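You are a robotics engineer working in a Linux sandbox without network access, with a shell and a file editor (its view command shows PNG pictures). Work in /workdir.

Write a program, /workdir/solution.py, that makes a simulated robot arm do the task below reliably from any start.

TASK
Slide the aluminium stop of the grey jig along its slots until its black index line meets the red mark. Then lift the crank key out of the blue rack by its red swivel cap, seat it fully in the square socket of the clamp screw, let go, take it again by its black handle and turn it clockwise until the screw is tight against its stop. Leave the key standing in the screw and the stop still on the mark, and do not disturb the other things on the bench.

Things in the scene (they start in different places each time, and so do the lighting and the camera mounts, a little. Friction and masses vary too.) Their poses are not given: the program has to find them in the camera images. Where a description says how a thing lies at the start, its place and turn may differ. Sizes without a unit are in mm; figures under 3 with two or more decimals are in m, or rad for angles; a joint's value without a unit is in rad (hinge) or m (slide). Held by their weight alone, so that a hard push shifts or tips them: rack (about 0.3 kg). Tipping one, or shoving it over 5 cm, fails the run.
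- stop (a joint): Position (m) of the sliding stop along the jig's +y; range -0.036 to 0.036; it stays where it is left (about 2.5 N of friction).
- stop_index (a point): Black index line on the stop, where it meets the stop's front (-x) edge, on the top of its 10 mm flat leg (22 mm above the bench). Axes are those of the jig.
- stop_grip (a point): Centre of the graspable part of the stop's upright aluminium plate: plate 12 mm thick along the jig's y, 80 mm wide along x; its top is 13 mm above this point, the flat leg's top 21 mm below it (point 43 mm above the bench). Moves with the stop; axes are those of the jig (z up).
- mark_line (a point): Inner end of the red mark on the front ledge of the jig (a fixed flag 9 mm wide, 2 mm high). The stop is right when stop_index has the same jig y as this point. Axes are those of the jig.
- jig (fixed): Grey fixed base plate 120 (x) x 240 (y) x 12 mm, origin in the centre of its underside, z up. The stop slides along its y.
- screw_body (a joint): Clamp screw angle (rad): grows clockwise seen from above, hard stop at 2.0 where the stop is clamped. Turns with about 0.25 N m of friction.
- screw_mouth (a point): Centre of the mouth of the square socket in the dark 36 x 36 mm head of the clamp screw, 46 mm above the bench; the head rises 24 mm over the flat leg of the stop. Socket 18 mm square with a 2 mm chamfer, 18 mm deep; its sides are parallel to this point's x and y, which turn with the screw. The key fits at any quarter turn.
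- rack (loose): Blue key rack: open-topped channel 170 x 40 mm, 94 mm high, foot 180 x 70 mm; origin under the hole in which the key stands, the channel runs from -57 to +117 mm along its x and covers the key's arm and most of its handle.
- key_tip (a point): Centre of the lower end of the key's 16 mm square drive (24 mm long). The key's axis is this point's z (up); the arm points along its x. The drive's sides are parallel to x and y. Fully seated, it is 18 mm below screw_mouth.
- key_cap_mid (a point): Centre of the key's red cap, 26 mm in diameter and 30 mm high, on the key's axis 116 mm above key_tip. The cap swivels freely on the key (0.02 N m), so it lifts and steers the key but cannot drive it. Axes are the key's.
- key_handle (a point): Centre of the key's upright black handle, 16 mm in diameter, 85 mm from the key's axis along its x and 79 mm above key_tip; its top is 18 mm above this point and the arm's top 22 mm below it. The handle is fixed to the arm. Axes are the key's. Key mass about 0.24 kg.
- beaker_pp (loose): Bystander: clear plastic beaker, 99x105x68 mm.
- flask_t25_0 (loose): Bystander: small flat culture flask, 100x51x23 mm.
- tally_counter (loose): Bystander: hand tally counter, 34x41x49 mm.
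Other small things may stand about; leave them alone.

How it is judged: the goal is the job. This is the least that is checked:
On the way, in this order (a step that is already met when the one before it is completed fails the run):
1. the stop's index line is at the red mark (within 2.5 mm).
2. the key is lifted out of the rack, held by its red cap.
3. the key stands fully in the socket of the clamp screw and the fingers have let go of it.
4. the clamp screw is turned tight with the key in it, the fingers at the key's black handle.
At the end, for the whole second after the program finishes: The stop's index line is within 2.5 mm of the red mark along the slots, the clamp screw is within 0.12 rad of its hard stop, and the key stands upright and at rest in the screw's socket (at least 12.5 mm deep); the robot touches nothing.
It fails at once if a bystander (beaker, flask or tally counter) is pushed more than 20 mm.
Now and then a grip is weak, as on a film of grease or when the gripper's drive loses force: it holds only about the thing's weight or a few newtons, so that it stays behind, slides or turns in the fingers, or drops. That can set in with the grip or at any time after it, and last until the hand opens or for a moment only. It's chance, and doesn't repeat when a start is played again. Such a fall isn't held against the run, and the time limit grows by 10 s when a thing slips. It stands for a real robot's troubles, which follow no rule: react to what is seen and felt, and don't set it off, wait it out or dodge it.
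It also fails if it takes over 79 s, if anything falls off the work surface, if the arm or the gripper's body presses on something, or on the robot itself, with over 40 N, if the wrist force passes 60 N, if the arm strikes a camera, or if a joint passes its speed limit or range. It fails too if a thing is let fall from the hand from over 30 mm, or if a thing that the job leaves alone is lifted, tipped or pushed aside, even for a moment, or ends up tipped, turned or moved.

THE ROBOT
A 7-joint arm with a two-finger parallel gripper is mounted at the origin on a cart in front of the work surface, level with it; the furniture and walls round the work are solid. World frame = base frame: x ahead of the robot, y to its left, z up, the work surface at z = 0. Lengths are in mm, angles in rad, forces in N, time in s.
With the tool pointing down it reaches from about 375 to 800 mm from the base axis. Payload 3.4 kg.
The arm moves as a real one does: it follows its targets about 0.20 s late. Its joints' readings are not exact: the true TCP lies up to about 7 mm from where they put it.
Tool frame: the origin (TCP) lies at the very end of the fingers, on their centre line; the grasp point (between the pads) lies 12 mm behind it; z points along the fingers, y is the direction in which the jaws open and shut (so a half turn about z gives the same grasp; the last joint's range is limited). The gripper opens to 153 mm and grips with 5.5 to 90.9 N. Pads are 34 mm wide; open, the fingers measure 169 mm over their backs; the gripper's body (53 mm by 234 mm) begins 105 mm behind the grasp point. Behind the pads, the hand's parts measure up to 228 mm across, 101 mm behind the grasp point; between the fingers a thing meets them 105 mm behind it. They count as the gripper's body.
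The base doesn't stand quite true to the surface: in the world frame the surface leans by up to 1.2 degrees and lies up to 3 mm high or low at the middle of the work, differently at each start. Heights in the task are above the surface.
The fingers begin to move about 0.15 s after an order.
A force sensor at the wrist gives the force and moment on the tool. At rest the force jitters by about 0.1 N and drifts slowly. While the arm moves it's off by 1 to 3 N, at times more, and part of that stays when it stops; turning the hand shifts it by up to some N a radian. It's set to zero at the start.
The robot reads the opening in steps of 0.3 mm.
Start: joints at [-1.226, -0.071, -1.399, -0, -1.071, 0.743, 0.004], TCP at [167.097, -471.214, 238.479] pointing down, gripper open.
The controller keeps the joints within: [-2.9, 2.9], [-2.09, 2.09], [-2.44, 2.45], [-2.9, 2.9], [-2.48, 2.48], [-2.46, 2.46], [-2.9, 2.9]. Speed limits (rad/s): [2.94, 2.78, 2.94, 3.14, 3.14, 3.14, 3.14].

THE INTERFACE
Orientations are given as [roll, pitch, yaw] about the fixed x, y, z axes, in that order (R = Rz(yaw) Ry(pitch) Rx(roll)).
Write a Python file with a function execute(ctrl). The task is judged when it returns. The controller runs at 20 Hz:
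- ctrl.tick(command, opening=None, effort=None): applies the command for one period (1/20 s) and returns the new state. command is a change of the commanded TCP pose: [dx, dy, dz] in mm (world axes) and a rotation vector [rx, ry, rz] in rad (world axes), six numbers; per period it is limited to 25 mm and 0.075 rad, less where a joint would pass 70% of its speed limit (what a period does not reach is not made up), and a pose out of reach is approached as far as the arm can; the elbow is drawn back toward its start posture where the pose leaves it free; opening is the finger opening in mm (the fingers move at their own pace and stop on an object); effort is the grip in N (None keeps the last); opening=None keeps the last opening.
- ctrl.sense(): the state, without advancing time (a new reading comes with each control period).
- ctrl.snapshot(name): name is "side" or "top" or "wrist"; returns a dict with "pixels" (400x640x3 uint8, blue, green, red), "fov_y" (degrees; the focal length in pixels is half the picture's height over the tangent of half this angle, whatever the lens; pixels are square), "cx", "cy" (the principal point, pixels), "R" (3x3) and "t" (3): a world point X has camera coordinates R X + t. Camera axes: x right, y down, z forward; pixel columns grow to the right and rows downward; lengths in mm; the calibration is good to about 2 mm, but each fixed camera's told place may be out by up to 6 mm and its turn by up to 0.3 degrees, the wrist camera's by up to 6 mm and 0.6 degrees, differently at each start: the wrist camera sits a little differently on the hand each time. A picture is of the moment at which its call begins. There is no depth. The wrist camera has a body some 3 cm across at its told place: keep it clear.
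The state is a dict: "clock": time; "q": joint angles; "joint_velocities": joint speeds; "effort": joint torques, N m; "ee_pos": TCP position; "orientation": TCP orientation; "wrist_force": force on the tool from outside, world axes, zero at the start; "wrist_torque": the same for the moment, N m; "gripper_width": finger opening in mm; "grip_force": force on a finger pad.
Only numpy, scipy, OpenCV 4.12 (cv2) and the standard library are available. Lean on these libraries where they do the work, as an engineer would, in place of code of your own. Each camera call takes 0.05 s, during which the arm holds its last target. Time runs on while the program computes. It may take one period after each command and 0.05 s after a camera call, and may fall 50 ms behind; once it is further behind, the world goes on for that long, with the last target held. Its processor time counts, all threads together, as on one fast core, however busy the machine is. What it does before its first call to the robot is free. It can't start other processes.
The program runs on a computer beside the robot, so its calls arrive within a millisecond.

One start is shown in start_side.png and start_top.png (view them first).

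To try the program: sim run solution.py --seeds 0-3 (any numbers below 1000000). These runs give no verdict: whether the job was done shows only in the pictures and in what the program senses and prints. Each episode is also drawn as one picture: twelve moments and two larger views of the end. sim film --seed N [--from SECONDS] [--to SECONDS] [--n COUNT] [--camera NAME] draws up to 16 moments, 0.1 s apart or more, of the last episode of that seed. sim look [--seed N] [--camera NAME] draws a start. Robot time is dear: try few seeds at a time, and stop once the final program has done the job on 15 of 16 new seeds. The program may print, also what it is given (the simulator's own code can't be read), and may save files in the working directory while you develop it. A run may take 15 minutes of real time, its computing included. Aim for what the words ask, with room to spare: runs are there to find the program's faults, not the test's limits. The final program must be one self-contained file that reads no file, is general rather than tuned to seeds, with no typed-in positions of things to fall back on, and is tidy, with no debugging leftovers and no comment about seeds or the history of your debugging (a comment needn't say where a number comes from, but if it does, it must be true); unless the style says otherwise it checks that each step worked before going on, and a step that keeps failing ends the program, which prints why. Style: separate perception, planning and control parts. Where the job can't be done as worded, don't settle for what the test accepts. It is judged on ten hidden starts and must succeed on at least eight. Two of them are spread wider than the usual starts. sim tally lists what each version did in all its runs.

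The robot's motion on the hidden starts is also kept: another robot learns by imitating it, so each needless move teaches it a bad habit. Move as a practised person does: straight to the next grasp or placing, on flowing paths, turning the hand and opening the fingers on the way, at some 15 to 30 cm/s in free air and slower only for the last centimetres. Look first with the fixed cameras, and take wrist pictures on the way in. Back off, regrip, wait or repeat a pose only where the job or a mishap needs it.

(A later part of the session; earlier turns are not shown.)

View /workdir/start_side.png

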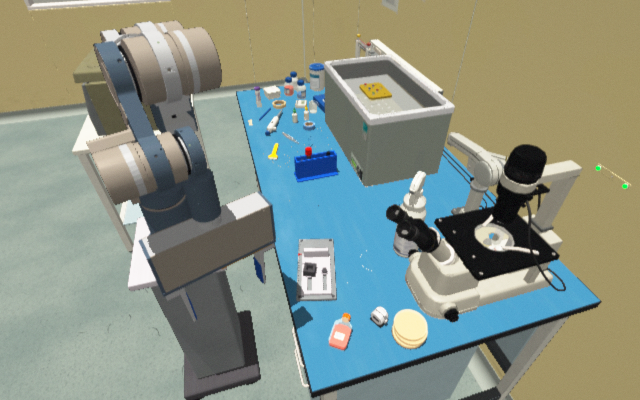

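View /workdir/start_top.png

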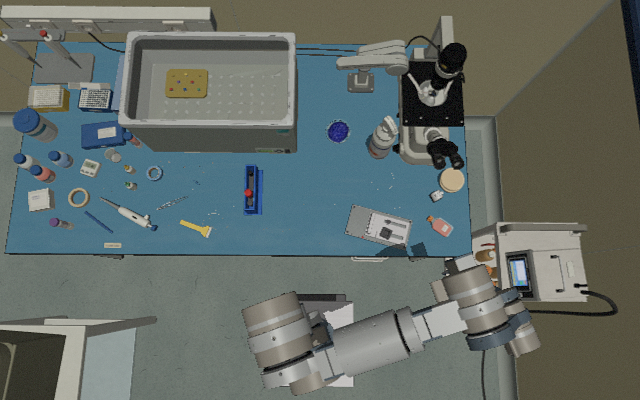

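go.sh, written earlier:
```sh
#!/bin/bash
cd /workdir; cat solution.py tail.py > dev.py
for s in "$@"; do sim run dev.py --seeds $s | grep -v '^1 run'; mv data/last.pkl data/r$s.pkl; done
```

```bash
cd /workdir && wc -l solution.py && sed -n 1,520p solution.py
```

```bash
cd /workdir && sed -n 520,1200p solution.py
```

```bash
cd /workdir && cat go.sh tail.py off2.py plan.py show.py sm.py; ls; ls data | head -80
```

```text
1053 solution.py
"""Set the jig's stop on its mark, seat the crank key in the clamp screw and tighten it.

Lengths are in mm, angles in rad, forces in N. A frame is a 4x4 matrix. A hand pose is
[x, y, z, heading, lean]: the TCP, the direction in which the wrist camera's side of the
hand faces, and how far the fingers are swung from straight down toward that side.
"""
from collections import deque, namedtuple
from contextlib import suppress

import cv2
import numpy as np
from numpy.lib.stride_tricks import sliding_window_view
from scipy.ndimage import maximum_filter1d
from scipy.optimize import least_squares
from scipy.spatial.transform import Rotation


class Failure(Exception):
    """A step cannot be completed; the message says why."""


class Slip(Exception):
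    """The fingers have no good hold of what they should be holding."""


# ====================================================================== geometry

UP = np.array([0.0, 0.0, 1.0])
QUARTER = np.pi / 2


def wrap(angle, period=2 * np.pi):
    return (angle + period / 2) % period - period / 2


def frame(origin=(0, 0, 0), rotvec=(0, 0, 0)):
    T = np.eye(4)
    T[:3, :3] = cv2.Rodrigues(np.array(rotvec, float))[0]
    T[:3, 3] = origin
    return T


def apply(T, points):
    return np.asarray(points, float) @ T[:3, :3].T + T[:3, 3]


def relative(T, other):
    """The frame `other` expressed in the frame T."""
    return np.linalg.solve(T, other)


def yaw_of(T):
    return np.arctan2(T[1, 0], T[0, 0])


def direction(angle):
    return np.stack([np.cos(angle), np.sin(angle), np.zeros_like(angle)], -1)


def grid(xs, ys, z):
    X, Y = np.meshgrid(xs, ys, indexing="ij")
    return np.stack([X, Y, np.full(X.shape, float(z))], -1)


def box(xs, ys, zs):
    return np.array([(x, y, z) for x in xs for y in ys for z in zs], float)


def cylinder(radius, zs, x=0.0):
    ring = radius * direction(np.linspace(0, 2 * np.pi, 20, endpoint=False))
    return np.vstack([ring + (x, 0, z) for z in zs])


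def hand_frame(pose):
    """Frame at the TCP: x toward the camera's side, y along the jaws, z up the fingers."""
    return frame(pose[:3], pose[3] * UP) @ frame(rotvec=(0, -pose[4], 0))


def sensed_hand(state):
    tool = Rotation.from_euler("xyz", state["orientation"]).as_rotvec()
    return frame(state["ee_pos"], tool) @ frame(rotvec=(0, np.pi, 0))


# ====================================================================== models
# Colour tests take blue-green-red arrays. They go by hue or saturation, which shadows leave alone.

def is_navy(c):
    blue, green, red = np.moveaxis(c, -1, 0)
    return (green - red < 0.54 * (blue - red)) & (blue - red > 0.22 * blue + 6)


def is_grey(c):
    blue, green, red = np.moveaxis(c, -1, 0)
    return np.minimum(blue, red) > 0.77 * np.maximum(np.maximum(blue, green), red) - 4


def is_red(c):
    blue, green, red = np.moveaxis(c, -1, 0)
    return red > 1.4 * np.maximum(blue, green) + 12


def is_blue(c):
    blue, _, red = np.moveaxis(c, -1, 0)
    return blue - red > 0.25 * blue + 3


def darkness(c):
    """A graded test for dark things: it changes by one where the brightness drops by a fifth."""
    return -4 * np.log(c.mean(-1) + 5)


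Solid = namedtuple("Solid", "vertices colour")  # a convex part and its colour test

# Sizes that the task does not give were measured in wrist pictures.
PLATE = Solid(box((-59.8, 59.8), (-119.8, 119.8), (10, 12)), is_grey)  # its sides do not show as grey
BOLTS = [Solid(cylinder(4.6, (12, 13)) + (x, y, 0), darkness) for x in (-50.3, 50.3) for y in (-112.4, 112.4)]
SCREW_HEAD = Solid(box((-18.2, 18.2), (-18.2, 18.2), (-21, 0)), darkness)  # about the socket's mouth
SCREW_MOUTH = np.array([-20.2, -30.3, 46.0])  # in the jig's frame
SCREW_TIGHT = 2.0
SOCKET_DEPTH = 18.0
SOCKET_PLAY = 0.135  # turn of the drive from the middle of the socket to its wall
INDEX_TO_PLATE = 30.0  # from the stop's index line to the middle of its upright plate
PLATE_THICKNESS = 12.0

CAP_HEIGHT, CAP_TOP, CAP_DIAMETER = 116.0, 131.0, 26.0  # heights above the key's tip
HANDLE_RADIUS, HANDLE_HEIGHT, HANDLE_DIAMETER = 85.0, 79.0, 16.0
CAP = Solid(cylinder(13.6, (108, CAP_TOP)), is_red)
KEY = [
    CAP,
    Solid(box((-7.6, 7.6), (-7.6, 7.6), (0, 24)), is_grey),  # drive
    Solid(np.vstack([box((-28, 95), (-9.8, 9.8), (50, 55)),
                     box((-28, 95), (-7.8, 7.8), (48, 57))]), is_grey),  # arm
    Solid(cylinder(10, (57, 75), -28), is_grey),  # counterweight
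    Solid(cylinder(8, (57, 97), HANDLE_RADIUS), is_grey),  # handle
]

KEY_POINTS = np.array([(0, 0, 0), (0, 0, CAP_HEIGHT), (HANDLE_RADIUS, 0, HANDLE_HEIGHT)])

RACK_HEIGHT = 94.0
KEY_IN_RACK = frame((0, 0, 6))
RACK = [Solid(box((-57, 117), (-20, 20), (0, RACK_HEIGHT)), is_navy),
        Solid(box((-60, 120), (-35, 35), (0, 8)), is_navy)]


def leg_end(index):
    """The end of the stop's flat leg in the jig's frame; it can overhang the plate's outline."""
    return box((-46, 46), (index - 116, index - 108), (12, 22))


def pad_solids(opening):
    return [Solid(box((-15.5, 15.5), (s * opening / 2, s * (opening / 2 + 3)), (3, 63)), is_navy)
            for s in (1, -1)]


def hand_hulls(opening):
    """Convex hulls, in the hand's frame, of the parts that block the wrist camera's view."""
    hulls = [box((-60, 26), (-160, 160), (117, 125))]
    for s in (1, -1):
        inner = s * opening / 2
        hulls.append(np.vstack([box((-17, 17), (inner, inner + 7 * s), (0,)),
                                box((-17, 17), (inner, inner + 15 * s), (113,))]))
        hulls.append(box((-17, 17), (inner, inner + 38 * s), (108, 125)))
    return hulls


# ====================================================================== perception

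class View:
    """A picture with its camera model and a mask of what is known to be blocked."""

    def __init__(self, shot):
        self.pixels = shot["pixels"].astype(np.float32)
        self.focal = len(self.pixels) / 2 / np.tan(np.radians(shot["fov_y"]) / 2)
        self.principal = np.array([shot["cx"], shot["cy"]])
        self.from_world = np.eye(4)
        self.from_world[:3, :3], self.from_world[:3, 3] = shot["R"], shot["t"]
        self.hidden = np.zeros(self.pixels.shape[:2], np.uint8)
        self.hand = None  # for a wrist picture, the hand's frame at that moment

    @property
    def eye(self):
        return np.linalg.inv(self.from_world)[:3, 3]

    def project(self, points):
        p = apply(self.from_world, points)
        return p[..., :2] / np.maximum(p[..., 2:], 1) * self.focal + self.principal

    def on_level(self, uv, z):
        """The point at height z that is seen at the pixel uv."""
        ray = self.from_world[:3, :3].T @ np.append((uv - self.principal) / self.focal, 1)
        return self.eye + ray * (z - self.eye[2]) / ray[2]

    def colours(self, uv):
        return cv2.remap(self.pixels, uv.astype(np.float32), None, cv2.INTER_LINEAR)

    def colours_at(self, T, points):
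        return self.colours(self.project(apply(T, points)))

    def visible(self, uv):
        return cv2.remap(self.hidden, uv.astype(np.float32), None, cv2.INTER_NEAREST, borderValue=1) == 0

    def log_brightness(self, T, points):
        """Log brightness at points of the frame T; NaN where they are blocked."""
        uv = self.project(apply(T, points))
        return np.where(self.visible(uv), np.log(self.colours(uv).mean(-1) + 5), np.nan)

    def hide(self, T, hulls):
        for vertices in hulls:
            outline = cv2.convexHull(np.round(self.project(apply(T, vertices))).astype(np.int32))
            cv2.fillConvexPoly(self.hidden, outline, 1)
            cv2.polylines(self.hidden, [outline], True, 1, 2)

    def red_blobs(self, least_area):
        _, _, stats, centres = cv2.connectedComponentsWithStats(is_red(self.pixels).astype(np.uint8))
        return centres[1:][stats[1:, cv2.CC_STAT_AREA] >= least_area]


def outline_samples(view, T, vertices, spacing):
    """Evenly spaced model points on a solid's outline, and the outward normals in the picture."""
    uv = view.project(apply(T, vertices))
    first = cv2.convexHull(uv.astype(np.float32), returnPoints=False).ravel()
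    second = np.roll(first, -1)
    edges = uv[second] - uv[first]
    lengths = np.linalg.norm(edges, axis=1) + 1e-9
    ends = np.cumsum(lengths)
    along = np.linspace(0, ends[-1], int(np.clip(ends[-1] / spacing, 4, 400)), endpoint=False)
    i = np.searchsorted(ends, along)
    left = ((ends[i] - along) / lengths[i])[:, None]
    points = left * vertices[first[i]] + (1 - left) * vertices[second[i]]
    return points, edges[i, ::-1] * (1, -1) / lengths[i, None]


def find_edges(view, uv, normals, colour, reach):
    """Search along each normal for the place where `colour` ends; returns pixels and validity."""
    steps = np.arange(-reach - 2, reach + 2.1, 0.5)
    lines = uv[:, None] + normals[:, None] * steps[:, None]
    colours = view.colours(lines)
    score = sliding_window_view(colour(colours), 9, axis=1) @ np.array([1, 1, 1, 1, 0, -1, -1, -1, -1]) / 4
    if colour is not is_red:  # nothing on the hand is red, and the cap shows in front of a finger
        score *= sliding_window_view(view.visible(lines), 9, axis=1).all(-1)
    best = np.argmax(score - 0.01 * abs(steps[4:-4]), axis=1)
    rows = np.arange(len(uv))
    across = colours[rows[:, None], best[:, None] + np.arange(9)]
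    across = across - across[:, -1:]
    cover = np.einsum("nkc,nc->nk", across, across[:, 0]) / ((across[:, 0] ** 2).sum(1)[:, None] + 1)
    offset = steps[best] - 0.25 + 0.5 * np.clip(cover, 0, 1).sum(1)
    return uv + normals * offset[:, None], score[rows, best] > 0.9


def fit_pose(view, guess, solids, spread, reaches, about=None, spacing=3.0):
    """Move a model until its outlines lie on the picture's edges.

    `spread` is the expected error of `guess` (three shifts, three turns) in the frame `about`.
    Returns the pose and, for each solid, the number of outline points that agree with it.
    """
    about = guess if about is None else about
    local = relative(about, guess)

    def pose(x):
        change = x * spread
        return about @ frame(change[:3], change[3:]) @ local

    def misses(x):
        return ((view.project(apply(pose(x), points)) - edges) * normals).sum(1)

    def residuals(x, scale):
        miss = misses(x) / scale
        return np.r_[np.sign(miss) * np.sqrt(np.log1p(miss ** 2)), x]

    x = np.zeros(6)
    for reach in reaches:
        T, found = pose(x), []
        for part, solid in enumerate(solids):
            points, normals = outline_samples(view, T, solid.vertices, spacing)
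            edges, valid = find_edges(view, view.project(apply(T, points)), normals, solid.colour, reach)
            found.append(np.c_[points, edges, normals, np.full(len(points), part)][valid])
        points, edges, normals, parts = np.split(np.vstack(found), [3, 5, 7], axis=1)
        x = least_squares(residuals, x, args=(0.3 + reach / 8,), method="lm",
                          xtol=1e-2, ftol=1e-3, max_nfev=12).x
    agreeing = parts[abs(misses(x)) < 1.2].ravel().astype(int)
    return pose(x), np.bincount(agreeing, minlength=len(solids))


def calibrate_mount(view, state):
    """The hand's frame in the wrist camera's coordinates, from the outlines of the finger pads."""
    hand, support = fit_pose(view, sensed_hand(state), pad_solids(state["gripper_width"]),
                             (3, 3, 3, 0.005, 0.005, 0.005), (14, 8, 4, 2), frame(view.eye), 2.0)
    if support.min() < 30:
        raise Failure("the wrist camera cannot make out the finger pads")
    return view.from_world @ hand


def find_jig(top):
    """Search the top picture for a grey rectangle of the jig's size within the arm's reach."""
    step = 6.0
    xs, ys = np.arange(200, 900, step), np.arange(-800, 800, step)
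    grey = np.where(is_grey(top.colours(top.project(grid(xs, ys, 12)))), 0.5, -0.5).astype(np.float32)
    window = grid(np.arange(-27, 28) * step, np.arange(-27, 28) * step, 0)
    candidates = []
    for yaw in np.radians(np.arange(-90, 90, 6)):
        local = abs(apply(frame(rotvec=-yaw * UP), window))
        margin = np.maximum(local[..., 0] - 60, local[..., 1] - 120)
        inside, around = margin < 0, (margin > 0) & (margin < 22)
        match = cv2.filter2D(grey, -1, inside / inside.sum() - around / around.sum())
        _, score, _, (column, row) = cv2.minMaxLoc(match)
        candidates.append((score, xs[row], ys[column], yaw))
    score, x, y, yaw = max(candidates)
    if score < 0.6:
        raise Failure("the jig is not in the top picture")
    jig, _ = fit_pose(top, frame((x, y, 0), yaw * UP), [PLATE], (8, 8, 1, 0.003, 0.003, 0.1), (4, 2), spacing=1.5)
    screw_head = grid(np.arange(-10, 11, 4), np.arange(-10, 11, 4), 0) + SCREW_MOUTH
    return min(jig, jig @ frame(rotvec=np.pi * UP), key=lambda T: top.colours_at(T, screw_head).mean())


def find_rack(top):
    """Search the top picture for a red cap with the rack's navy rim around it."""
    along, across = np.arange(-52, 115, 6), np.arange(-16, 17, 4)
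    rim = np.vstack([*grid(along, (-18, 18), RACK_HEIGHT), *grid((-55, 114), across, RACK_HEIGHT)])
    around = np.vstack([*grid(along, (-58, 58), 50), *grid((-95, 150), across, 50)])
    yaws = np.radians(np.arange(-180, 180, 3))
    rims, arounds = (np.array([apply(frame(rotvec=yaw * UP), p) for yaw in yaws]) for p in (rim, around))
    best, rack = 0.6, None
    for blob in top.red_blobs(15):
        foot = frame(top.on_level(blob, CAP_TOP) * (1, 1, 0))
        score = is_navy(top.colours_at(foot, rims)).mean(1) - is_navy(top.colours_at(foot, arounds)).mean(1)
        if score.max() > best:
            best, rack = score.max(), foot @ frame(rotvec=yaws[score.argmax()] * UP)
    if rack is None:
        raise Failure("the rack with the key is not in the top picture")
    return fit_pose(top, rack, RACK, (5, 5, 1, 0.003, 0.003, 0.1), (3, 2), spacing=1.5)[0]


class Surroundings:
    """The furniture, as the large shapes that stand out from the blue bench in the fixed pictures."""

    def __init__(self, views, jig):
        self.gaps = []
        for view in views:
            view.hide(jig, [box((-75, 75), (-135, 135), (0, 56))])
            other = (~is_blue(view.pixels) & (view.hidden == 0)).astype(np.uint8)
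            _, labels, stats, _ = cv2.connectedComponentsWithStats(other, connectivity=4)
            furniture = other * (stats[:, cv2.CC_STAT_AREA] > 600)[labels]
            outside, inside = (cv2.distanceTransform(mask, cv2.DIST_L2, 3) for mask in (1 - furniture, furniture))
            self.gaps.append((view, outside - inside))

    def clearance(self, points):
        """A lower bound on the points' distance from furniture: a gap in either picture is a real one."""
        bounds = []
        for view, gap in self.gaps:
            column, row = np.moveaxis(view.project(points).round().astype(int), -1, 0)
            pixels = gap[row.clip(0, gap.shape[0] - 1), column.clip(0, gap.shape[1] - 1)]
            bounds.append(pixels * apply(view.from_world, points)[..., 2] / view.focal)
        return np.maximum(*bounds)


SCALE = np.arange(-16, 76, 0.25)  # the jig y values over which index line and mark are sought


def read_mark(view, jig):
    """Jig y of the red flag, or None unless all of it is in view."""
    uv = view.project(apply(jig, grid(np.arange(-59, -55.5, 0.5), SCALE, 14)))
    red = is_red(view.colours(uv)).mean(0)
    if not 7.5 < np.trapezoid(red, SCALE) < 12:
        return None
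    y = np.average(SCALE, weights=red)
    return y if view.visible(uv)[:, abs(SCALE - y) < 6].all() else None


def read_index(view, jig, expected=None):
    """Jig y of the stop's black line, or None if it is not in view (within 6 mm of `expected`).

    The line ends a quarter of the way across the stop, unlike the upright plate's edges and shadow.
    """
    def line_score(xs, quantile):
        level = view.log_brightness(jig, grid(xs, SCALE, 22))
        darker = np.minimum(level[:, :-20], level[:, 20:]) - level[:, 10:-10]
        return np.quantile(np.nan_to_num(darker), quantile, axis=0)

    ys, score = SCALE[10:-10], line_score(np.arange(-44, -23, 1.5), 0.35)
    score[maximum_filter1d(line_score(np.arange(-12, 36, 3), 0.5), 17) > 0.12] = 0
    if expected is not None:
        score[abs(ys - expected) > 6] = 0
    if score.max() < 0.25:
        return None
    near = abs(ys - ys[score.argmax()]) < 2
    return np.average(ys[near], weights=np.clip(score[near] - score.max() / 2, 0, None))


def find_screw_angle(view, jig):
    """The clockwise turn of the screw's head from the jig's axes, up to quarter turns."""
    turns = np.radians(np.arange(0, 90, 2))
    sides = -turns[:, None, None] + np.arange(4)[:, None] * QUARTER
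    along = np.arange(-15, 16, 3)[:, None] * direction(sides + QUARTER)
    inner, outer = (view.log_brightness(jig, (SCREW_MOUTH + r * direction(sides) + along).reshape(len(turns), -1, 3))
                    for r in (16, 20))
    return turns[np.nan_to_num(np.minimum(abs(outer - inner), 0.5)).mean(1).argmax()]


def fit_screw_head(view, jig, angle, spread):
    """The frame of the socket's mouth, from the outline of the screw's head, and the outline's support."""
    head, support = fit_pose(view, jig @ frame(SCREW_MOUTH, -angle * UP), [SCREW_HEAD],
                             (spread, spread, 0.05, 1e-3, 1e-3, spread / 15), (2 * spread + 1, 1.5), spacing=1.5)
    return head, support[0]


def find_handle(view, key):
    """The turn about its axis that brings the key's handle onto the darkest spot nearby."""
    turns = np.arange(-0.9, 0.9, 0.02)
    core = cylinder(4, (70, 80, 90), HANDLE_RADIUS)[::4]
    level = view.log_brightness(key, np.array([apply(frame(rotvec=turn * UP), core) for turn in turns]))
    level = np.nan_to_num(level, nan=np.log(90)).mean(1)
    near = abs(turns - turns[level.argmin()]) < 0.15
    return np.average(turns[near], weights=np.clip(level.min() + 0.15 - level[near], 0, None))


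def key_shift(one, other):
    """How far apart two poses of the key are, at its tip, cap or handle."""
    return abs(apply(one, KEY_POINTS) - apply(other, KEY_POINTS)).max()


def measure_hold(view, hold):
    """The key's frame in the hand, given the earlier estimate; None if the key cannot be made out."""
    def fit(guess):
        pivot = view.hand @ frame(apply(guess, CAP_HEIGHT * UP))
        key, support = fit_pose(view, view.hand @ guess, KEY, (2, 0.7, 2, 0.006, 0.03, 0.06), (7, 3, 2), pivot, 2.0)
        return support, relative(view.hand, key)

    support, measured = fit(hold)
    if support[0] >= 30 and key_shift(measured, hold) < 2.5:
        return measured if support[1] >= 6 else hold  # only a sight of the drive improves on what is known
    fits = [(support, measured)] + [fit(hold @ frame(slide * UP)) for slide in (-24, -16, -8, 8, 16)]
    support, measured = fit(max(fits, key=lambda found: 2 * found[0][0] + found[0][1:].sum())[1])
    return measured if support[0] >= 12 and support[1:].sum() >= 10 else None


class Scene:
    """What is known of the things on the bench, kept up to date from wrist pictures."""

    def __init__(self, ctrl):
        self.ctrl = ctrl
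        top, wrist, state = View(ctrl.snapshot("top")), View(ctrl.snapshot("wrist")), ctrl.sense()
        self.jig, self.rack = find_jig(top), find_rack(top)
        self.key = self.rack @ KEY_IN_RACK
        self.told_mount = wrist.from_world @ sensed_hand(state)
        self.mount = calibrate_mount(wrist, state)
        self.marks, self.index = [], None
        self.screw_angles = []
        self.mouth = apply(self.jig, SCREW_MOUTH)

    @property
    def mark(self):
        return np.median(self.marks)

    @property
    def screw_angle(self):
        return np.median(self.screw_angles)

    def look(self):
        """Take a wrist picture, with the camera's place corrected and the hand masked out."""
        opening = self.ctrl.sense()["gripper_width"]
        view = View(self.ctrl.snapshot("wrist"))
        view.hand = relative(view.from_world, self.told_mount)
        view.from_world = self.mount @ np.linalg.inv(view.hand)
        view.hide(view.hand, hand_hulls(opening))
        return view

    def update_jig(self, view, spread=3.0):
        solids, reaches = [PLATE], (14, 5, 2)
        if self.screw_angles:
            head = apply(frame(SCREW_MOUTH, -self.screw_angle * UP), SCREW_HEAD.vertices)
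            solids, reaches = [PLATE, Solid(head, darkness), *BOLTS], (5, 2.5, 1.5)
        if self.index is not None:
            view.hide(self.jig, [leg_end(self.index)])
        jig, support = fit_pose(view, self.jig, solids, (spread, spread, spread, 0.01, 0.01, spread / 200), reaches)
        if support[0] >= 50:
            self.jig, self.mouth = jig, apply(jig, SCREW_MOUTH)
        return support[0] >= 50

    def update_socket(self, view):
        if self.update_jig(view):
            self.mouth = fit_screw_head(view, self.jig, self.screw_angle, 0.5)[0][:3, 3]

    def read_scale(self, view):
        """Note the mark and the index line; true if the line was seen."""
        mark, index = read_mark(view, self.jig), read_index(view, self.jig, self.index)
        if mark is not None:
            self.marks.append(mark)
        if index is not None:
            self.index = index
        return index is not None

    def study_jig(self, view):
        """Measure the jig, its mark, the stop and the screw; true once all of them are known."""
        if self.update_jig(view, 3.0 if self.screw_angles else 10.0):
            self.read_scale(view)
            angle = self.screw_angle if self.screw_angles else find_screw_angle(view, self.jig)
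            head, support = fit_screw_head(view, self.jig, angle, 1.0)
            if support >= 40:
                self.screw_angles.append(angle + wrap(-yaw_of(relative(self.jig, head)) - angle))
        return bool(self.marks and self.screw_angles) and self.index is not None

    def update_key_in_rack(self, view, height_spread):
        """Measure the rack and the cap over it; true if both are there."""
        rack, support = fit_pose(view, self.rack, RACK, (8, 8, 7, 0.008, 0.008, 0.04), (14, 5, 2), spacing=4.0)
        if support.sum() < 40:
            return False
        key, support = fit_pose(view, rack @ KEY_IN_RACK, [CAP], (3, 3, height_spread, 1e-3, 1e-3, 1e-3),
                                (6 + round(height_spread), 4, 2), spacing=2.0)
        if support[0] < 15:
            return False
        self.rack, self.key = rack, key
        return True

    def seated_key(self, yaw):
        return frame(self.mouth - SOCKET_DEPTH * UP, yaw * UP)

    def update_key_in_socket(self, view, yaw):
        """True if the key stands in the socket, with its arm toward about `yaw`."""
        seated = self.seated_key(yaw)
        key, support = fit_pose(view, seated, KEY, (1, 1, 1.5, 0.03, 0.03, 0.06), (8, 4, 2), spacing=2.0)
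```

```text
        key, support = fit_pose(view, seated, KEY, (1, 1, 1.5, 0.03, 0.03, 0.06), (8, 4, 2), spacing=2.0)
        if support[0] < 20 or key[2, 2] < np.cos(0.14):
            return False
        self.key = key
        return True

    def update_handle(self, view, yaw):
        """Find which way the seated key points, near `yaw`."""
        self.key = self.seated_key(yaw + find_handle(view, self.seated_key(yaw)))


# ====================================================================== planning

TRAVEL_HEIGHT = 175.0  # of the TCP over the bench: clear of the cap of a key in the rack or the socket
STOP_LEAN = 0.25  # keeps the camera back from the furniture and shows it the jig's front ledge
HAND_OUTLINE = np.array([(27, 117), (27, -117), (-27, 117), (-27, -117), (92, 22), (84, 38), (84, 6)], float)
OVERRUN = 0.2  # the hand turns on by about this much while the force builds up at the screw's stop
NEAREST_REACH, ROOMY_REACH, WRIST_RANGE = 375.0, 630.0, 2.65

# The hand's heading less the direction of the key's arm; these leave the drive in the camera's sight.
CAP_GRIP_ANGLES = np.radians([35, 45, 60, 75, 90, -50, -65, -80, -95])

KeyPlan = namedtuple("KeyPlan", "grip_angle socket_yaw")


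def jig_pose(jig, x, y, z):
    return np.r_[apply(jig, (x, y, z)), yaw_of(jig), STOP_LEAN]


def posture_cost(points, headings):
    """Cost of hand poses. Furniture stands beyond the work, so the hand is kept near the base."""
    spot = points[..., 0] + 1j * points[..., 1]
    outline = spot[..., None] + np.exp(1j * headings)[..., None] * (HAND_OUTLINE @ (1, 1j))
    return ((np.maximum(abs(outline).max(-1) - ROOMY_REACH, 0) / 35) ** 3
            + (np.maximum(NEAREST_REACH - abs(spot), 0) / 15) ** 2
            + 1e3 * (abs(np.angle(spot) - headings) > WRIST_RANGE))


def turn_cost(start, end):
    return 0.7 * abs(end - start)


def plan_crank(mouth, rack, arm_yaw, turn, headings):
    """For each heading the hand may come with: the cost of cranking and the heading at the handle.

    The hand turns with the handle, which is best pushed by the face of a pad.
    """
    share = np.linspace(0, 1, 8)
    path = mouth + HANDLE_RADIUS * direction(arm_yaw - turn * share)
    skews = np.tile(np.radians(np.arange(-45, 46, 15)), 5)
    starts = arm_yaw + skews + np.repeat(np.arange(-2, 3), 7) * np.pi
    in_rack = apply(np.linalg.inv(rack), path)
    rack_gap = np.hypot(np.maximum(abs(in_rack[:, 0] - 30) - 87, 0), np.maximum(abs(in_rack[:, 1]) - 20, 0))
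    cranking = (posture_cost(path, starts[:, None] - turn * share).max(1) + 2.5 * skews ** 2
                + (max(45 - rack_gap.min(), 0) / 4) ** 2)
    headings = np.atleast_1d(headings)[:, None]
    changing_grip = posture_cost(mouth + share[:, None] * (path[0] - mouth),
                                 headings[..., None] + share * (starts - headings)[..., None]).max(-1)
    cost = cranking + changing_grip + turn_cost(headings, starts)
    return cost.min(1), starts[cost.argmin(1)]


def remaining_turn(screw_angle):
    """Turn left to the hard stop: the screw starts loose, more than half a radian short of it."""
    return 0.55 + (SCREW_TIGHT - screw_angle - 0.55) % QUARTER


def tight_yaw(scene):
    """The way the seated key will point once it has driven the screw to its stop."""
    expected = yaw_of(scene.key) - remaining_turn(scene.screw_angle) - SOCKET_PLAY
    return expected + wrap(yaw_of(scene.jig) - SCREW_TIGHT - SOCKET_PLAY - expected, QUARTER)


def plan_key(scene, heading):
    """Choose how to hold the cap and at which quarter turn to seat the key."""
    key_yaw, turn = yaw_of(scene.key), remaining_turn(scene.screw_angle) + SOCKET_PLAY + OVERRUN
    taking = key_yaw + CAP_GRIP_ANGLES
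    options = []
    for quarter in range(-3, 5):
        socket_yaw = yaw_of(scene.jig) - scene.screw_angle + quarter * QUARTER
        seating = socket_yaw + CAP_GRIP_ANGLES
        cost = (turn_cost(heading, taking) + posture_cost(scene.key[:3, 3], taking)
                + turn_cost(taking, seating) + posture_cost(scene.mouth, seating)
                + plan_crank(scene.mouth, scene.rack, socket_yaw, turn, seating)[0])
        options.append((cost.min(), KeyPlan(CAP_GRIP_ANGLES[cost.argmin()], socket_yaw)))
    return min(options)[1]


def pose_for_key(hold, tip, yaw):
    """The hand pose that stands the held key upright with its tip at `tip` and its arm toward `yaw`."""
    lean = np.arctan2(hold[0, 2], hold[2, 2])
    upright = frame(rotvec=(0, -lean, 0)) @ hold
    heading = yaw - yaw_of(upright)
    return np.r_[tip - apply(frame(rotvec=heading * UP), upright[:3, 3]), heading, lean]


def centred(hold):
    """The hold after the closing pads have drawn the cap onto the hand's middle plane."""
    cap = apply(hold, CAP_HEIGHT * UP)
    roll = np.arcsin(hold[1, 2]) * np.cross(hold[:3, 2], (0, -1, 0))
    return frame(cap * (1, 0, 1), roll) @ frame(-cap) @ hold


def raised(pose, z):
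    return np.r_[pose[:2], z, pose[3:]]


def shifted(pose, shift):
    return np.r_[pose[:3] + shift, pose[3:]]


# ====================================================================== control

PERIOD = 0.05
FREE_SPEED, NEAR_SPEED, CREEP_SPEED, TURN_RATE = 280.0, 170.0, 14.0, 1.25
DELAY, LAG = 0.12, 0.10  # the arm follows its targets after a delay and a first-order lag
BUMP_FORCE = 35.0


class Arm:
    """Moves the hand by smooth strokes that add up, so that one can blend into the next."""

    def __init__(self, ctrl):
        self.ctrl = ctrl
        self.state = ctrl.sense()
        self.target = np.zeros(5)
        self.target = self.goal = self.expected = self.pose
        self.pending = np.zeros((0, 5))
        self.history = [(self.state["clock"], self.target)]
        self.opening = self.effort = None
        self.held_size = None  # of the thing between the fingers
        self.anchored = False  # the hand holds something that is fixed to the bench

    @property
    def pose(self):
        hand = sensed_hand(self.state)
        heading = np.arctan2(-hand[0, 1], hand[1, 1])
        return np.r_[hand[:3, 3], self.target[3] + wrap(heading - self.target[3]), np.arctan2(hand[2, 0], hand[2, 2])]

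    @property
    def force(self):
        return np.array(self.state["wrist_force"])

    @property
    def width(self):
        return self.state["gripper_width"]

    @property
    def grip_is_weak(self):
        return self.state["grip_force"] < 0.6 * self.effort

    @property
    def time_left(self):
        return len(self.pending) * PERIOD

    def stroke(self, path, cruise_time, ramp_time=0.45):
        """Add a move that starts now; path(share) gives the poses from the present goal onward."""
        cruise = np.ones(max(int(np.ceil(cruise_time / PERIOD)), 1))
        speeds = np.convolve(cruise, np.hanning(round(ramp_time / PERIOD) + 2)[1:-1])
        steps = np.diff(path(np.r_[0, np.cumsum(speeds) / speeds.sum()]), axis=0)
        self.pending = np.pad(self.pending, ((0, max(len(steps) - len(self.pending), 0)), (0, 0)))
        self.pending[:len(steps)] += steps
        self.goal = self.goal + steps.sum(0)

    def aim(self, goal, speed=FREE_SPEED, ramp_time=0.45):
        change = goal - self.goal
        cruise_time = max(np.linalg.norm(change[:3]) / speed, np.linalg.norm(change[3:]) / TURN_RATE)
        self.stroke(lambda share: share[:, None] * change, cruise_time, ramp_time)

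    def circle(self, centre, turn, rate, ramp_time=0.45):
        """Swing the hand about the vertical through `centre`, turning it along."""
        start = self.goal

        def path(share):
            return np.array([np.r_[centre + apply(frame(rotvec=a * UP), start[:3] - centre), start[3] + a, start[4]]
                             for a in share * turn])

        self.stroke(path, abs(turn) / rate, ramp_time)

    def halt(self):
        """On contact: drop the moves under way and draw the target back to where the hand is."""
        self.pending, self.goal = np.zeros((0, 5)), self.target
        self.aim(self.pose, 400.0, PERIOD)
        while len(self.pending):
            self.tick()

    def brake(self):
        """In free air: let the moves under way die down."""
        self.pending = self.pending[:3] * np.array([0.7, 0.4, 0.15])[:len(self.pending), None]
        self.goal = self.target + self.pending.sum(0)

    def grip(self, opening, effort=None):
        self.opening, self.effort = opening, effort

    def tick(self):
        step = self.pending[0] if len(self.pending) else np.zeros(5)
        self.pending = self.pending[1:]
        sent = step.copy()
        if not self.anchored and np.linalg.norm(self.target[:3] - self.expected[:3]) < 5:
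            sent += 0.1 * (self.expected - self.pose)  # at low speed, makes up for lost motion
        turn = hand_frame(self.target + sent)[:3, :3] @ hand_frame(self.target)[:3, :3].T
        self.history = self.history[-9:] + [(self.ctrl.sense()["clock"], self.target + step)]
        self.target, before = self.target + step, self.state["clock"]
        self.state = self.ctrl.tick(np.r_[sent[:3], cv2.Rodrigues(turn)[0].ravel()], self.opening, self.effort)
        self.follow(before, self.state["clock"])

    def follow(self, start, end):
        """Advance the estimate of where an unhindered arm would be."""
        times, step = np.linspace(start, end, 10, endpoint=False, retstep=True)
        issued = np.searchsorted([clock for clock, _ in self.history], times - DELAY) - 1
        for i in np.maximum(issued, 0):
            self.expected = self.expected + (self.history[i][1] - self.expected) * (1 - np.exp(-step / LAG))

    def run(self, leave=0.0, until=lambda: False):
        """Play the moves up to `leave` seconds before their end (negative: past it).

        Returns true if `until` came true first.
        """
        for _ in range(round((self.time_left - leave) / PERIOD)):
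            self.tick()
            if self.held_size is not None and abs(self.width - self.held_size) > 4:
                self.held_size = None
                self.brake()
                raise Slip
            if until():
                return True
            if np.linalg.norm(self.force) > BUMP_FORCE:
                self.halt()
                raise Failure("the hand has run into something")
        return False

    def wait(self, seconds, until=lambda: False):
        return self.run(self.time_left - seconds, until)

    def close(self, effort, size, anchored=False):
        """Close the fingers firmly on a thing of the given size."""
        self.grip(0, effort)
        self.anchored = anchored
        self.wait(0.8, lambda: not self.grip_is_weak or self.width < size - 4)
        if self.grip_is_weak or abs(self.width - size) > 3:
            raise Slip
        self.held_size = size

    def release(self, opening):
        free = min(self.width + 2, opening - 1)
        self.held_size = None
        self.grip(opening)
        self.wait(0.6, lambda: self.width > free)
        self.anchored = False


# ====================================================================== the task

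ATTEMPTS = 4
STOP_OPENING, CAP_OPENING, HANDLE_OPENING = 34.0, 54.0, 46.0
STOP_EFFORT, CAP_EFFORT, HANDLE_EFFORT, FIRM_EFFORT = 12.0, 30.0, 20.0, 70.0
STOP_GRIP, CAP_GRIP, HANDLE_GRIP = 38.0, 99.0, 70.0  # TCP heights over the jig's base or the key's tip
STOP_TOLERANCE = 1.5
STOP_GIVE = 0.5  # by which the arm falls short against the stop's friction
CARRY_HEIGHT = RACK_HEIGHT + 16  # of the key's tip
HOVER = 7.0  # of the key's tip over the socket, where the slow descent begins
TOUCH_FORCE, TIGHT_FORCE = 4.0, 8.0
NUDGES = sorted(((1.4 * i, 1.4 * j, 0) for i in range(-2, 3) for j in range(-2, 3)), key=np.linalg.norm)[:21]


class Job:
    """The three steps. Each returns whether it worked, and can be begun again if not."""

    def __init__(self, ctrl):
        self.scene = Scene(ctrl)
        self.arm = Arm(ctrl)
        self.hold = None  # the key's frame in the hand
        self.tight_yaw = None

    def run(self):
        self.retry(self.set_stop, "the stop does not come to rest on the mark")
        self.retry(self.move_key, "the key keeps slipping from the fingers")
        self.tight_yaw = tight_yaw(self.scene)
        self.retry(self.tighten_screw, "the screw cannot be turned to its stop")

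    @staticmethod
    def retry(step, complaint):
        if not any(step() for _ in range(ATTEMPTS)):
            raise Failure(complaint)

    def let_go(self, opening):
        """Open the fingers and start upward."""
        arm, scene = self.arm, self.scene
        arm.release(opening)
        arm.aim(raised(arm.goal, max(arm.goal[2], scene.jig[2, 3] + TRAVEL_HEIGHT)))

    # ---- step 1: the stop

    def set_stop(self):
        arm, scene = self.arm, self.scene
        self.survey_jig()
        if self.stop_is_set():
            return True
        with suppress(Slip):
            self.take_stop()
            self.slide_stop()
        self.let_go(STOP_OPENING)
        arm.wait(0.2)
        arm.grip(CAP_OPENING)  # the index line now shows between the fingers
        for leave in (0.3, 0.1):
            arm.run(leave)
            view = scene.look()
            if scene.update_jig(view) and scene.read_scale(view):
                return self.stop_is_set()
        return False

    def stop_is_set(self):
        return abs(self.scene.index - self.scene.mark) < STOP_TOLERANCE

    def stop_pose(self, index):
        return jig_pose(self.scene.jig, 0, index + INDEX_TO_PLATE, STOP_GRIP)

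    def survey_jig(self):
        """Come in over the jig's front edge, from where the fingers hide nothing of it."""
        arm, scene = self.arm, self.scene
        arm.grip(STOP_OPENING)
        scene.index = None
        for x, y in ((-85, 45), (-115, 10), (-115, 80)):
            arm.aim(jig_pose(scene.jig, x, y, TRAVEL_HEIGHT))
            arm.run(0.6)
            scene.study_jig(scene.look())
            arm.run(0.3)
            if scene.study_jig(scene.look()):
                return
        raise Failure("the mark, the index line or the screw cannot be made out")

    def take_stop(self):
        arm, scene = self.arm, self.scene
        slots = scene.jig[:3, 1]
        arm.aim(shifted(arm.goal, slots * (slots @ (self.stop_pose(scene.index) - arm.goal)[:3])))  # in line early
        arm.aim(self.stop_pose(scene.index), NEAR_SPEED)
        for leave in (0.95, 0.5):
            arm.run(leave)
            scene.study_jig(scene.look())
            arm.aim(self.stop_pose(scene.index))
        arm.run(-0.05)
        arm.close(STOP_EFFORT, PLATE_THICKNESS, anchored=True)

    def slide_stop(self):
        arm, scene = self.arm, self.scene
        arm.aim(self.stop_pose(scene.mark + np.copysign(STOP_GIVE, scene.mark - scene.index)), 110.0)
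        arm.run(-0.2)
        scene.index = scene.mark  # where the line is to be looked for

    # ---- step 2: the key from the rack into the socket

    def move_key(self):
        arm, scene = self.arm, self.scene
        plan = plan_key(scene, arm.goal[3])
        with suppress(Slip):
            self.take_key(plan)
            self.lift_key()
            self.carry_key(plan)
            self.seat_key(plan)
        self.let_go(HANDLE_OPENING)
        for leave in (0.2, -0.2):
            arm.run(leave)
            if scene.update_key_in_socket(scene.look(), plan.socket_yaw):
                return True
        return False

    def cap_pose(self, plan):
        key = self.scene.key
        return np.r_[apply(key, CAP_GRIP * UP), yaw_of(key) + plan.grip_angle, 0]

    def socket_pose(self, plan, height, nudge=(0, 0, 0)):
        tip = apply(frame(self.scene.mouth + height * UP, plan.socket_yaw * UP), nudge)
        return pose_for_key(self.hold, tip, plan.socket_yaw)

    def check_hold(self, view):
        """Measure how the key hangs in the hand; true if it has not slipped since the last look."""
        hold = measure_hold(view, self.hold)
        if hold is None:
            return False
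        slide = abs(apply(relative(self.hold, hold), CAP_HEIGHT * UP)[2] - CAP_HEIGHT)
        self.hold = hold
        return slide < 5

    def take_key(self, plan):
        arm, scene = self.arm, self.scene
        height_spread = 0.5 if self.hold is None else 10.0  # after a slip the key may stand beside its hole
        above = max(arm.goal[2], scene.key[2, 3] + CAP_TOP + 30)
        arm.grip(CAP_OPENING)
        arm.aim(raised(self.cap_pose(plan), above))
        for leave in (0.2, -0.25):
            arm.run(leave)
            if scene.update_key_in_rack(scene.look(), height_spread):
                break
        else:
            raise Failure("the key stands neither in the rack nor in the socket")
        arm.aim(raised(self.cap_pose(plan), above), ramp_time=0.3)
        arm.aim(self.cap_pose(plan), NEAR_SPEED)
        arm.run(0.45)
        scene.update_key_in_rack(scene.look(), height_spread)
        arm.aim(self.cap_pose(plan))
        arm.run(-0.05)
        arm.close(CAP_EFFORT, CAP_DIAMETER)
        self.hold = centred(relative(sensed_hand(arm.state), scene.key))

    def lift_key(self):
        """Draw the key up out of the rack; if the grip gives way, set it back while the rack still guides it."""
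        arm, scene = self.arm, self.scene
        start, start_hold = arm.goal, self.hold
        arm.aim(shifted(start, scene.rack[:3, 2] * (CARRY_HEIGHT - relative(scene.rack, scene.key)[2, 3])), 220.0)
        if not arm.run(0.15, lambda: arm.grip_is_weak) and self.check_hold(scene.look()):
            return
        arm.brake()
        rest = shifted(start, (start_hold[2, 3] - self.hold[2, 3]) * UP)
        arm.aim(raised(rest, min(rest[2] + 28, arm.goal[2])), NEAR_SPEED)
        arm.run(-0.1)
        free = arm.force[2]
        arm.aim(rest, 1.5 * CREEP_SPEED, 0.1)
        arm.run(-0.15, lambda: arm.force[2] - free > TOUCH_FORCE)
        arm.halt()
        raise Slip

    def watch_key(self):
        """Take a picture of the held key, and grip harder if it has slipped."""
        view = self.scene.look()
        if not self.check_hold(view):
            self.arm.grip(0, FIRM_EFFORT)
        return view

    def carry_key(self, plan):
        arm, scene = self.arm, self.scene

        def over_socket():
            return self.socket_pose(plan, scene.rack[2, 3] + CARRY_HEIGHT - scene.mouth[2])

        arm.aim(over_socket())
        arm.wait(0.4)
        self.watch_key()
        arm.aim(over_socket(), ramp_time=0.3)
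        arm.run(0.35)
        arm.aim(self.socket_pose(plan, HOVER), NEAR_SPEED)
        for leave in (0.4, 0.15):
            arm.run(leave)
            view = self.watch_key()
            view.hide(view.hand @ self.hold, [solid.vertices for solid in KEY])
            scene.update_socket(view)
            arm.aim(self.socket_pose(plan, HOVER), ramp_time=0.2)
        arm.run(0.1)

    def key_depth(self):
        return self.scene.mouth[2] - (sensed_hand(self.arm.state) @ self.hold)[2, 3]

    def seat_key(self, plan):
        """Lower the drive to the socket's floor; where it meets the rim instead, try a little to the side."""
        arm = self.arm
        readings = deque([arm.force[2]], maxlen=6)

        def touching():
            readings.append(arm.force[2])
            return readings[-1] - min(readings) > TOUCH_FORCE

        for nudge in NUDGES:
            if any(nudge):
                arm.aim(self.socket_pose(plan, 3, nudge), 100.0, 0.2)
                arm.run(-0.1)
            arm.aim(self.socket_pose(plan, 3 - SOCKET_DEPTH, nudge), CREEP_SPEED, 0.1)
            arm.run(0, lambda: touching() or self.key_depth() > 3)
            if not touching():
                arm.aim(shifted(arm.goal, -7 * UP), ramp_time=0.3)
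                if not arm.run(0, touching):
                    arm.aim(shifted(arm.goal, -2 * UP), CREEP_SPEED, PERIOD)
                    arm.run(-0.15, touching)
            arm.halt()
            self.watch_key()
            if self.key_depth() > SOCKET_DEPTH - 4:
                return
        raise Failure("the key's drive does not find the socket")

    # ---- step 3: the screw

    def tighten_screw(self):
        arm, scene = self.arm, self.scene
        felt_stop = False
        with suppress(Slip):
            self.take_handle()
            felt_stop = self.crank()
        self.let_go(HANDLE_OPENING if felt_stop else 2 * HANDLE_OPENING)
        arm.run(-0.1)
        scene.update_handle(scene.look(), self.hand_bearing())
        return felt_stop and self.turn_left(yaw_of(scene.key)) < 2 * SOCKET_PLAY + 0.08

    def turn_left(self, yaw):
        """How far the key has to turn clockwise from pointing toward `yaw`."""
        return wrap(yaw - self.tight_yaw - 1) + 1

    def hand_bearing(self):
        x, y, _ = self.arm.pose[:3] - self.scene.mouth
        return np.arctan2(y, x)

    def take_handle(self):
        arm, scene = self.arm, self.scene
        yaw = arm.goal[3] + wrap(yaw_of(scene.key) - arm.goal[3])
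        heading = plan_crank(scene.mouth, scene.rack, yaw, self.turn_left(yaw) + OVERRUN, arm.goal[3])[1][0]
        grasp = np.r_[apply(scene.key, (HANDLE_RADIUS, 0, HANDLE_GRIP)), heading, 0]
        arm.grip(HANDLE_OPENING)
        arm.aim(raised(grasp, arm.goal[2]))
        arm.run(0.35)
        arm.aim(grasp, NEAR_SPEED)
        arm.run(-0.05)
        arm.close(HANDLE_EFFORT, HANDLE_DIAMETER, anchored=True)

    def crank(self):
        """Turn briskly to just short of the stop, then slowly; true if the stop is felt where it should be."""
        arm, scene = self.arm, self.scene

        def resistance():
            return arm.force @ direction(self.hand_bearing() + QUARTER)

        arm.circle(scene.mouth, -max(self.turn_left(self.hand_bearing()) - 0.05, 0), 1.15)
        felt = arm.run(0.3, lambda: resistance() > 2 * TIGHT_FORCE)
        if not felt:
            running = resistance()
            arm.circle(scene.mouth, -0.5, 0.35, 0.3)
            felt = arm.run(-0.1, lambda: resistance() > running + TIGHT_FORCE)
        arm.halt()
        return felt and self.turn_left(self.hand_bearing()) < 0.03


def execute(ctrl):
    try:
        Job(ctrl).run()
    except Failure as failure:
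        print("Stopped:", failure)
    else:
        print("Done: the stop is on the mark and the screw is tight.")
```

```text
#!/bin/bash
cd /workdir; cat solution.py tail.py > dev.py
for s in "$@"; do sim run dev.py --seeds $s | grep -v '^1 run'; mv data/last.pkl data/r$s.pkl; done


# ---- development wrapper
import pickle as _pk, time as _tm
_execute = execute
class _Rec:
    def __init__(s,c): s.c=c;s.log=[];s.shots=[];s.ev=[]
    def tick(s,cmd,o=None,e=None):
        st=s.c.tick(cmd,o,e);s.log.append((st,np.array(cmd),o,e));return st
    def sense(s): return s.c.sense()
    def snapshot(s,n):
        st=s.c.sense();sh=s.c.snapshot(n);s.shots.append((n,st,sh));return sh
def _fmt(r):
    if isinstance(r,np.ndarray) and r.shape==(4,4): return '%s %s'%(r[:3,3].round(1),np.degrees(Rotation.from_matrix(r[:3,:3]).as_euler('xyz')).round(1))
    if isinstance(r,tuple): return ' '.join(_fmt(x) for x in r)
    if isinstance(r,float): return '%.2f'%r
    return str(r)
def execute(ctrl):
    np.set_printoptions(precision=2,suppress=True,linewidth=200)
    rec=_Rec(ctrl)
    def note(t,show=False):
        t='%.2f %s'%(ctrl.sense()['clock'],t);rec.ev.append(t)
        if show: print(t)
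    def spy(owner,name,show=False):
        f=owner[name] if isinstance(owner,dict) else getattr(owner,name)
        def g(*a,**k):
            r=f(*a,**k);note(name+' -> '+_fmt(r),show);return r
        if isinstance(owner,dict): owner[name]=g
        else: setattr(owner,name,g)
    for n in ('fit_pose','read_mark','read_index','plan_key','measure_hold','find_handle'): spy(globals(),n)
    for n in vars(Job).copy():
        if n[0]!='_' and n not in('run','retry','check_hold','key_depth','hand_bearing','turn_left','let_go','watch_key','stop_is_set') and not n.endswith('_pose') and callable(vars(Job)[n]): spy(Job,n)
    wk=Job.watch_key
    def wk2(s):
        r=wk(s)
        if s.key_depth()>-3: note('touch depth %.1f'%s.key_depth(),True)
        return r
    Job.watch_key=wk2
    job=[None];init=Job.__init__
    def init2(s,c): init(s,c);job[0]=s
    Job.__init__=init2
    if 'inject' in globals(): inject(rec,job,note)
    try:
        _execute(rec)
        if job[0] and job[0].tight_yaw is not None:
            S=job[0].scene;v=S.look();S.update_jig(v) if 0 else 0
            v.hide(S.key,[s.vertices for s in KEY]+[cylinder(10,(50,108))]);H,n=fit_screw_head(v,S.jig,2.0,1.5)
            print('index-mark %.2f  screw0 %.2f screw %.3f (n=%d) handle left %.2f'%(S.index-S.mark,S.screw_angle,-yaw_of(relative(S.jig,H)),n,job[0].turn_left(yaw_of(S.key))))
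    finally:
        sc={k:v for k,v in vars(job[0].scene).items() if k!='ctrl'} if job[0] else None
        _pk.dump((rec.log,rec.shots,rec.ev,sc),open('/workdir/data/last.pkl','wb'))
# offline clearance of whole nominal paths against hand-measured furniture
from solution import *
from plan import clear as _c, HP, seg
rng=np.random.default_rng(1)
def clear(p):
    P=apply(hand_frame(p),HP[:,:3]);q=np.stack([715-P[:,0],52-P[:,1],P[:,2]-330],-1);bath=np.linalg.norm(np.maximum(q,0),axis=-1)+np.minimum(q.max(-1),0)
    D=[bath,np.minimum(seg(P,(742,-270,0),(742,-270,200),42),seg(P,(712,-285,288),(752,-260,305),18)),np.minimum(seg(P,(592,-415,340),(660,-425,290),24),seg(P,(660,-445,290),(740,-445,200),50))]
    return [(d-HP[:,3]).min() for d in D]
out=[];rot=[]
for i in range(400):
    S=Scene.__new__(Scene);S.jig=frame((rng.uniform(520,610),rng.uniform(-275,-190),0),rng.uniform(-.33,.33)*UP);S.rack=frame((rng.uniform(390,580),rng.uniform(-290,270),0),rng.uniform(-.5,.5)*UP)
    S.mouth=apply(S.jig,SCREW_MOUTH);S.key=S.rack@KEY_IN_RACK;S.screw_angles=[rng.uniform(0,.6)]
    if np.linalg.norm(S.mouth[:2])>635 or abs(S.jig[1,3]-S.rack[1,3])<185: continue
    if apply(S.jig,PLATE.vertices)[:,0].max()>712: continue
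    pl=plan_key(S,yaw_of(S.jig));h=yaw_of(S.key)+pl.grip_angle;hs=pl.socket_yaw+pl.grip_angle;turn=remaining_turn(S.screw_angle)+.335
    hc=plan_crank(S.mouth,S.rack,pl.socket_yaw,turn,hs)[1][0];hp=S.mouth+85*direction(pl.socket_yaw)
    W=[np.array([167,-471,238,-1.23,0]),jig_pose(S.jig,-85,45,175),jig_pose(S.jig,0,35,38),jig_pose(S.jig,0,85,38),jig_pose(S.jig,0,85,175)]+[np.r_[S.key[:2,3],z,h,0] for z in (175,105,209)]+[np.r_[S.mouth[:2],z,hs,0] for z in (209,127,175)]+[np.r_[hp[:2],z,hc,0] for z in(175,98)]
    W+=[np.r_[(S.mouth+85*direction(pl.socket_yaw-a))[:2],98,hc-a,0] for a in np.linspace(0,turn,12)[1:]];W.append(raised(W[-1],175))
    c=np.array([[clear(a+(b-a)*u) for u in np.linspace(0,1,8)] for a,b in zip(W,W[1:])]).min(1)
    out.append(c.min());rot.append(abs(np.diff(np.array(W)[:,3])).sum())
    q=max(abs(np.arctan2(w[1],w[0])-w[3]) for w in W)
    if c.min()<12 or q>2.7: print(S.mouth[:2].round(),S.key[:2,3].round(),np.degrees([yaw_of(S.jig),pl.socket_yaw,pl.grip_angle,hc]).round(),'leg',np.unravel_index(c.argmin(),c.shape),round(c.min()),round(q,2))
print(len(out),np.mean(np.array(out)<0),np.percentile(out,[1,5,25]),np.mean(rot))
from per import *
import time,sys
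rng=np.random.default_rng(0)
def place(P,pos,h):
    c,s=np.cos(h)[...,None],np.sin(h)[...,None]
    return np.stack([pos[...,0:1]+c*P[:,0]-s*P[:,1],pos[...,1:2]+s*P[:,0]+c*P[:,1]],-1)
OUT=np.array([(27,117),(27,-117),(-27,117),(-27,-117),(95,22),(85,38),(85,6)],float)
def cost(pos,h,R0):
    r=np.linalg.norm(place(OUT,pos,h),axis=-1).max(-1)
    az=np.arctan2(pos[...,1],pos[...,0])
    return (np.maximum(r-R0,0)/25)**2+(np.maximum(375-np.linalg.norm(pos,axis=-1),0)/15)**2+1e3*(abs(az-h)>2.7)
def plan(cap,ry,screw,jy,a,R0=640,slip=(0,)):
    best=(1e9,)
    g=np.radians([30,45,60,75,90,-50,-65,-80,-95])
    sw=2-a+.27
    for k in range(-3,4):
        th=jy-a+k*np.pi/2
        c1=cost(cap,ry+g,R0)+cost(screw,th+g,R0)+.6*abs(ry+g-jy)+.6*abs(th-ry)
        u=np.linspace(0,1,8);t=th-sw*u;pos=screw+85*np.c_[np.cos(t),np.sin(t)]
        for m in range(-2,3):
          for d in np.radians(np.arange(-45,46,15)):
            for sl in slip:
              if abs(d+sl)>.8: continue
              h=t+m*np.pi+d+sl*u
              c2=cost(pos,h,R0).max()+1.5*d*d+1.5*(d+sl)**2+abs(sl)
              c=c1+c2+.6*abs(h[0]-th-g);i=np.argmin(c)
              if c[i]<best[0]:best=(c[i],th,g[i],pos,h,d,sl)
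    return best
HP=np.array([(u,v,w,0) for u in(-27,27) for v in np.linspace(-117,117,9) for w in (117,155,195)]+[(76,22,207,17)]+[(0,0,w,48) for w in range(200,420,20)],float)
def seg(P,a,b,r):
    a,b=np.array(a,float),np.array(b,float);t=np.clip((P-a)@(b-a)/((b-a)@(b-a)),0,1);return np.linalg.norm(P-a-t[...,None]*(b-a),axis=-1)-r
def clear(pos,z,h):
    xy=place(HP,pos,np.asarray(h));P=np.concatenate([xy,np.broadcast_to(HP[:,2:3]+z,xy.shape[:-1]+(1,))],-1)
    q=np.stack([715-P[...,0],52-P[...,1],P[...,2]-330],-1);bath=np.linalg.norm(np.maximum(q,0),axis=-1)+np.minimum(q.max(-1),0)
    D=[bath,np.minimum(seg(P,(742,-270,0),(742,-270,200),42),seg(P,(712,-285,288),(752,-260,305),18)),np.minimum(seg(P,(592,-415,340),(660,-425,290),24),seg(P,(660,-445,290),(740,-445,200),50))]
    return np.array([(d-HP[:,3]).min() for d in D])
if __name__=='__main__':
  S=[(np.array([rng.uniform(400,570),rng.uniform(-280,260)]),rng.uniform(-.45,.45),np.array([rng.uniform(440,640),rng.uniform(-270,260)]),rng.uniform(-.35,.35),rng.uniform(0,.9)) for i in range(300)]
  for R0,slip in ((640,(0,)),(610,(0,)),(640,(0,.5,1))):
    C=[];X=[]
    for cap,ry,j,jy,a in S:
        screw=apply(frame((*j,0),jy*UP),SCREW)[:2]
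        if np.linalg.norm(screw)>640: continue
        c,th,g,pos,h,d,sl=plan(cap,ry,screw,jy,a,R0,slip)
        cl=np.array([clear(cap,110,ry+g),clear(screw,132,th+g),clear(pos,98,h)]);C.append(cl);X.append((abs(ry+g-jy),abs(th-ry),abs(h[0]-th-g),abs(d),sl,np.linalg.norm(pos,axis=1).min()))
        if cl.min()<8: print('  ',screw.round(),cap.round(),np.degrees([jy,a,th,g,h[0],d,sl]).round(),cl.round().tolist())
    C=np.array(C);print(R0,slip,len(C),(C.min(2)<0).mean(0),(C.min(2)<15).mean(0),np.mean(X,0).round(2),np.min(X,0)[-1])
import sys,pickle,cv2,numpy as np
np.set_printoptions(precision=1,suppress=True,linewidth=200)
log,shots,ev,sc=pickle.load(open(f'data/r{sys.argv[1]}.pkl','rb'))
if len(sys.argv)>2:
    a,b=map(float,sys.argv[2:4]);k=int(sys.argv[4]) if len(sys.argv)>4 else 1
    for s,c,o,e in [l for l in log if a<=l[0]['clock']<=b][::k]: print('%.2f'%s['clock'],s['ee_pos'],'%.3f'%s['orientation'][2],c[:3],'F',s['wrist_force'],'w %.1f g %.1f'%(s['gripper_width'],s['grip_force']),o)
else: print('\n'.join(ev))
ims=[]
for n,st,sh in shots[2:]:
    im=sh['pixels'][20:310,130:530].copy();cv2.putText(im,'%.2f'%st['clock'],(5,20),0,.7,(0,255,255),2);ims.append(im)
while len(ims)%5: ims.append(ims[0]*0)
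cv2.imwrite('m.png',np.vstack([np.hstack(ims[i:i+5]) for i in range(0,len(ims),5)]))
from ov import *
for seed in sys.argv[1:]:
    log,shots,ev,sc=load(seed)
    print('seed',seed,[e for e in ev if 'plan_key' in e or 'set_stop' in e], 'mark %.2f'%np.median(sc['marks']),[e.split()[-1] for e in ev if 'read_index' in e])
    runs=[];cur=None
    for s,c,o,e in log:
        if o==0 and s['grip_force']>0 or (o==0 and cur):
            cur=cur or [];cur.append((s['clock'],s['grip_force'],s['gripper_width'],np.linalg.norm(s['wrist_force'])))
        elif cur: runs.append(np.array(cur));cur=None
    for r in runs: print('   grip t %.1f-%.1f force %.1f..%.1f width %.1f..%.1f F<%.1f'%(r[0,0],r[-1,0],r[1:,1].min(),r[1:,1].max(),r[1:,2].min(),r[1:,2].max(),r[:,3].max())) if len(r)>1 else 0
    for e in ev:
        if 'measure_hold' in e: 
            if e[e.index('m'):]!=globals().get('last'): print('  ',e)
            last=e[e.index('m'):]
a.py
b.py
c.py
d.py
data
dev.py
go.sh
m.png
m2.png
m3.png
m5.png
m6.png
off.py
off2.py
ov.py
peck.py
per.py
pics
plan.py
probe0.py
probe1.py
probe2.py
run2.py
show.py
sm.py
solution.py
start_side.png
start_top.png
tail.py
u.py
v.py
p1.pkl
p2.pkl
r0.pkl
r0p.pkl
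r1.pkl
r10.pkl
r2.pkl
r3.pkl
r4.pkl
r5.pkl
r6.pkl
r7.pkl
r8.pkl
r9.pkl
s0.pkl
s1.pkl
s10.pkl
s11.pkl
s12.pkl
s13.pkl
s14.pkl
s15.pkl
s2.pkl
s3.pkl
s4.pkl
s5.pkl
s6.pkl
s7.pkl
s8.pkl
s9.pkl
```

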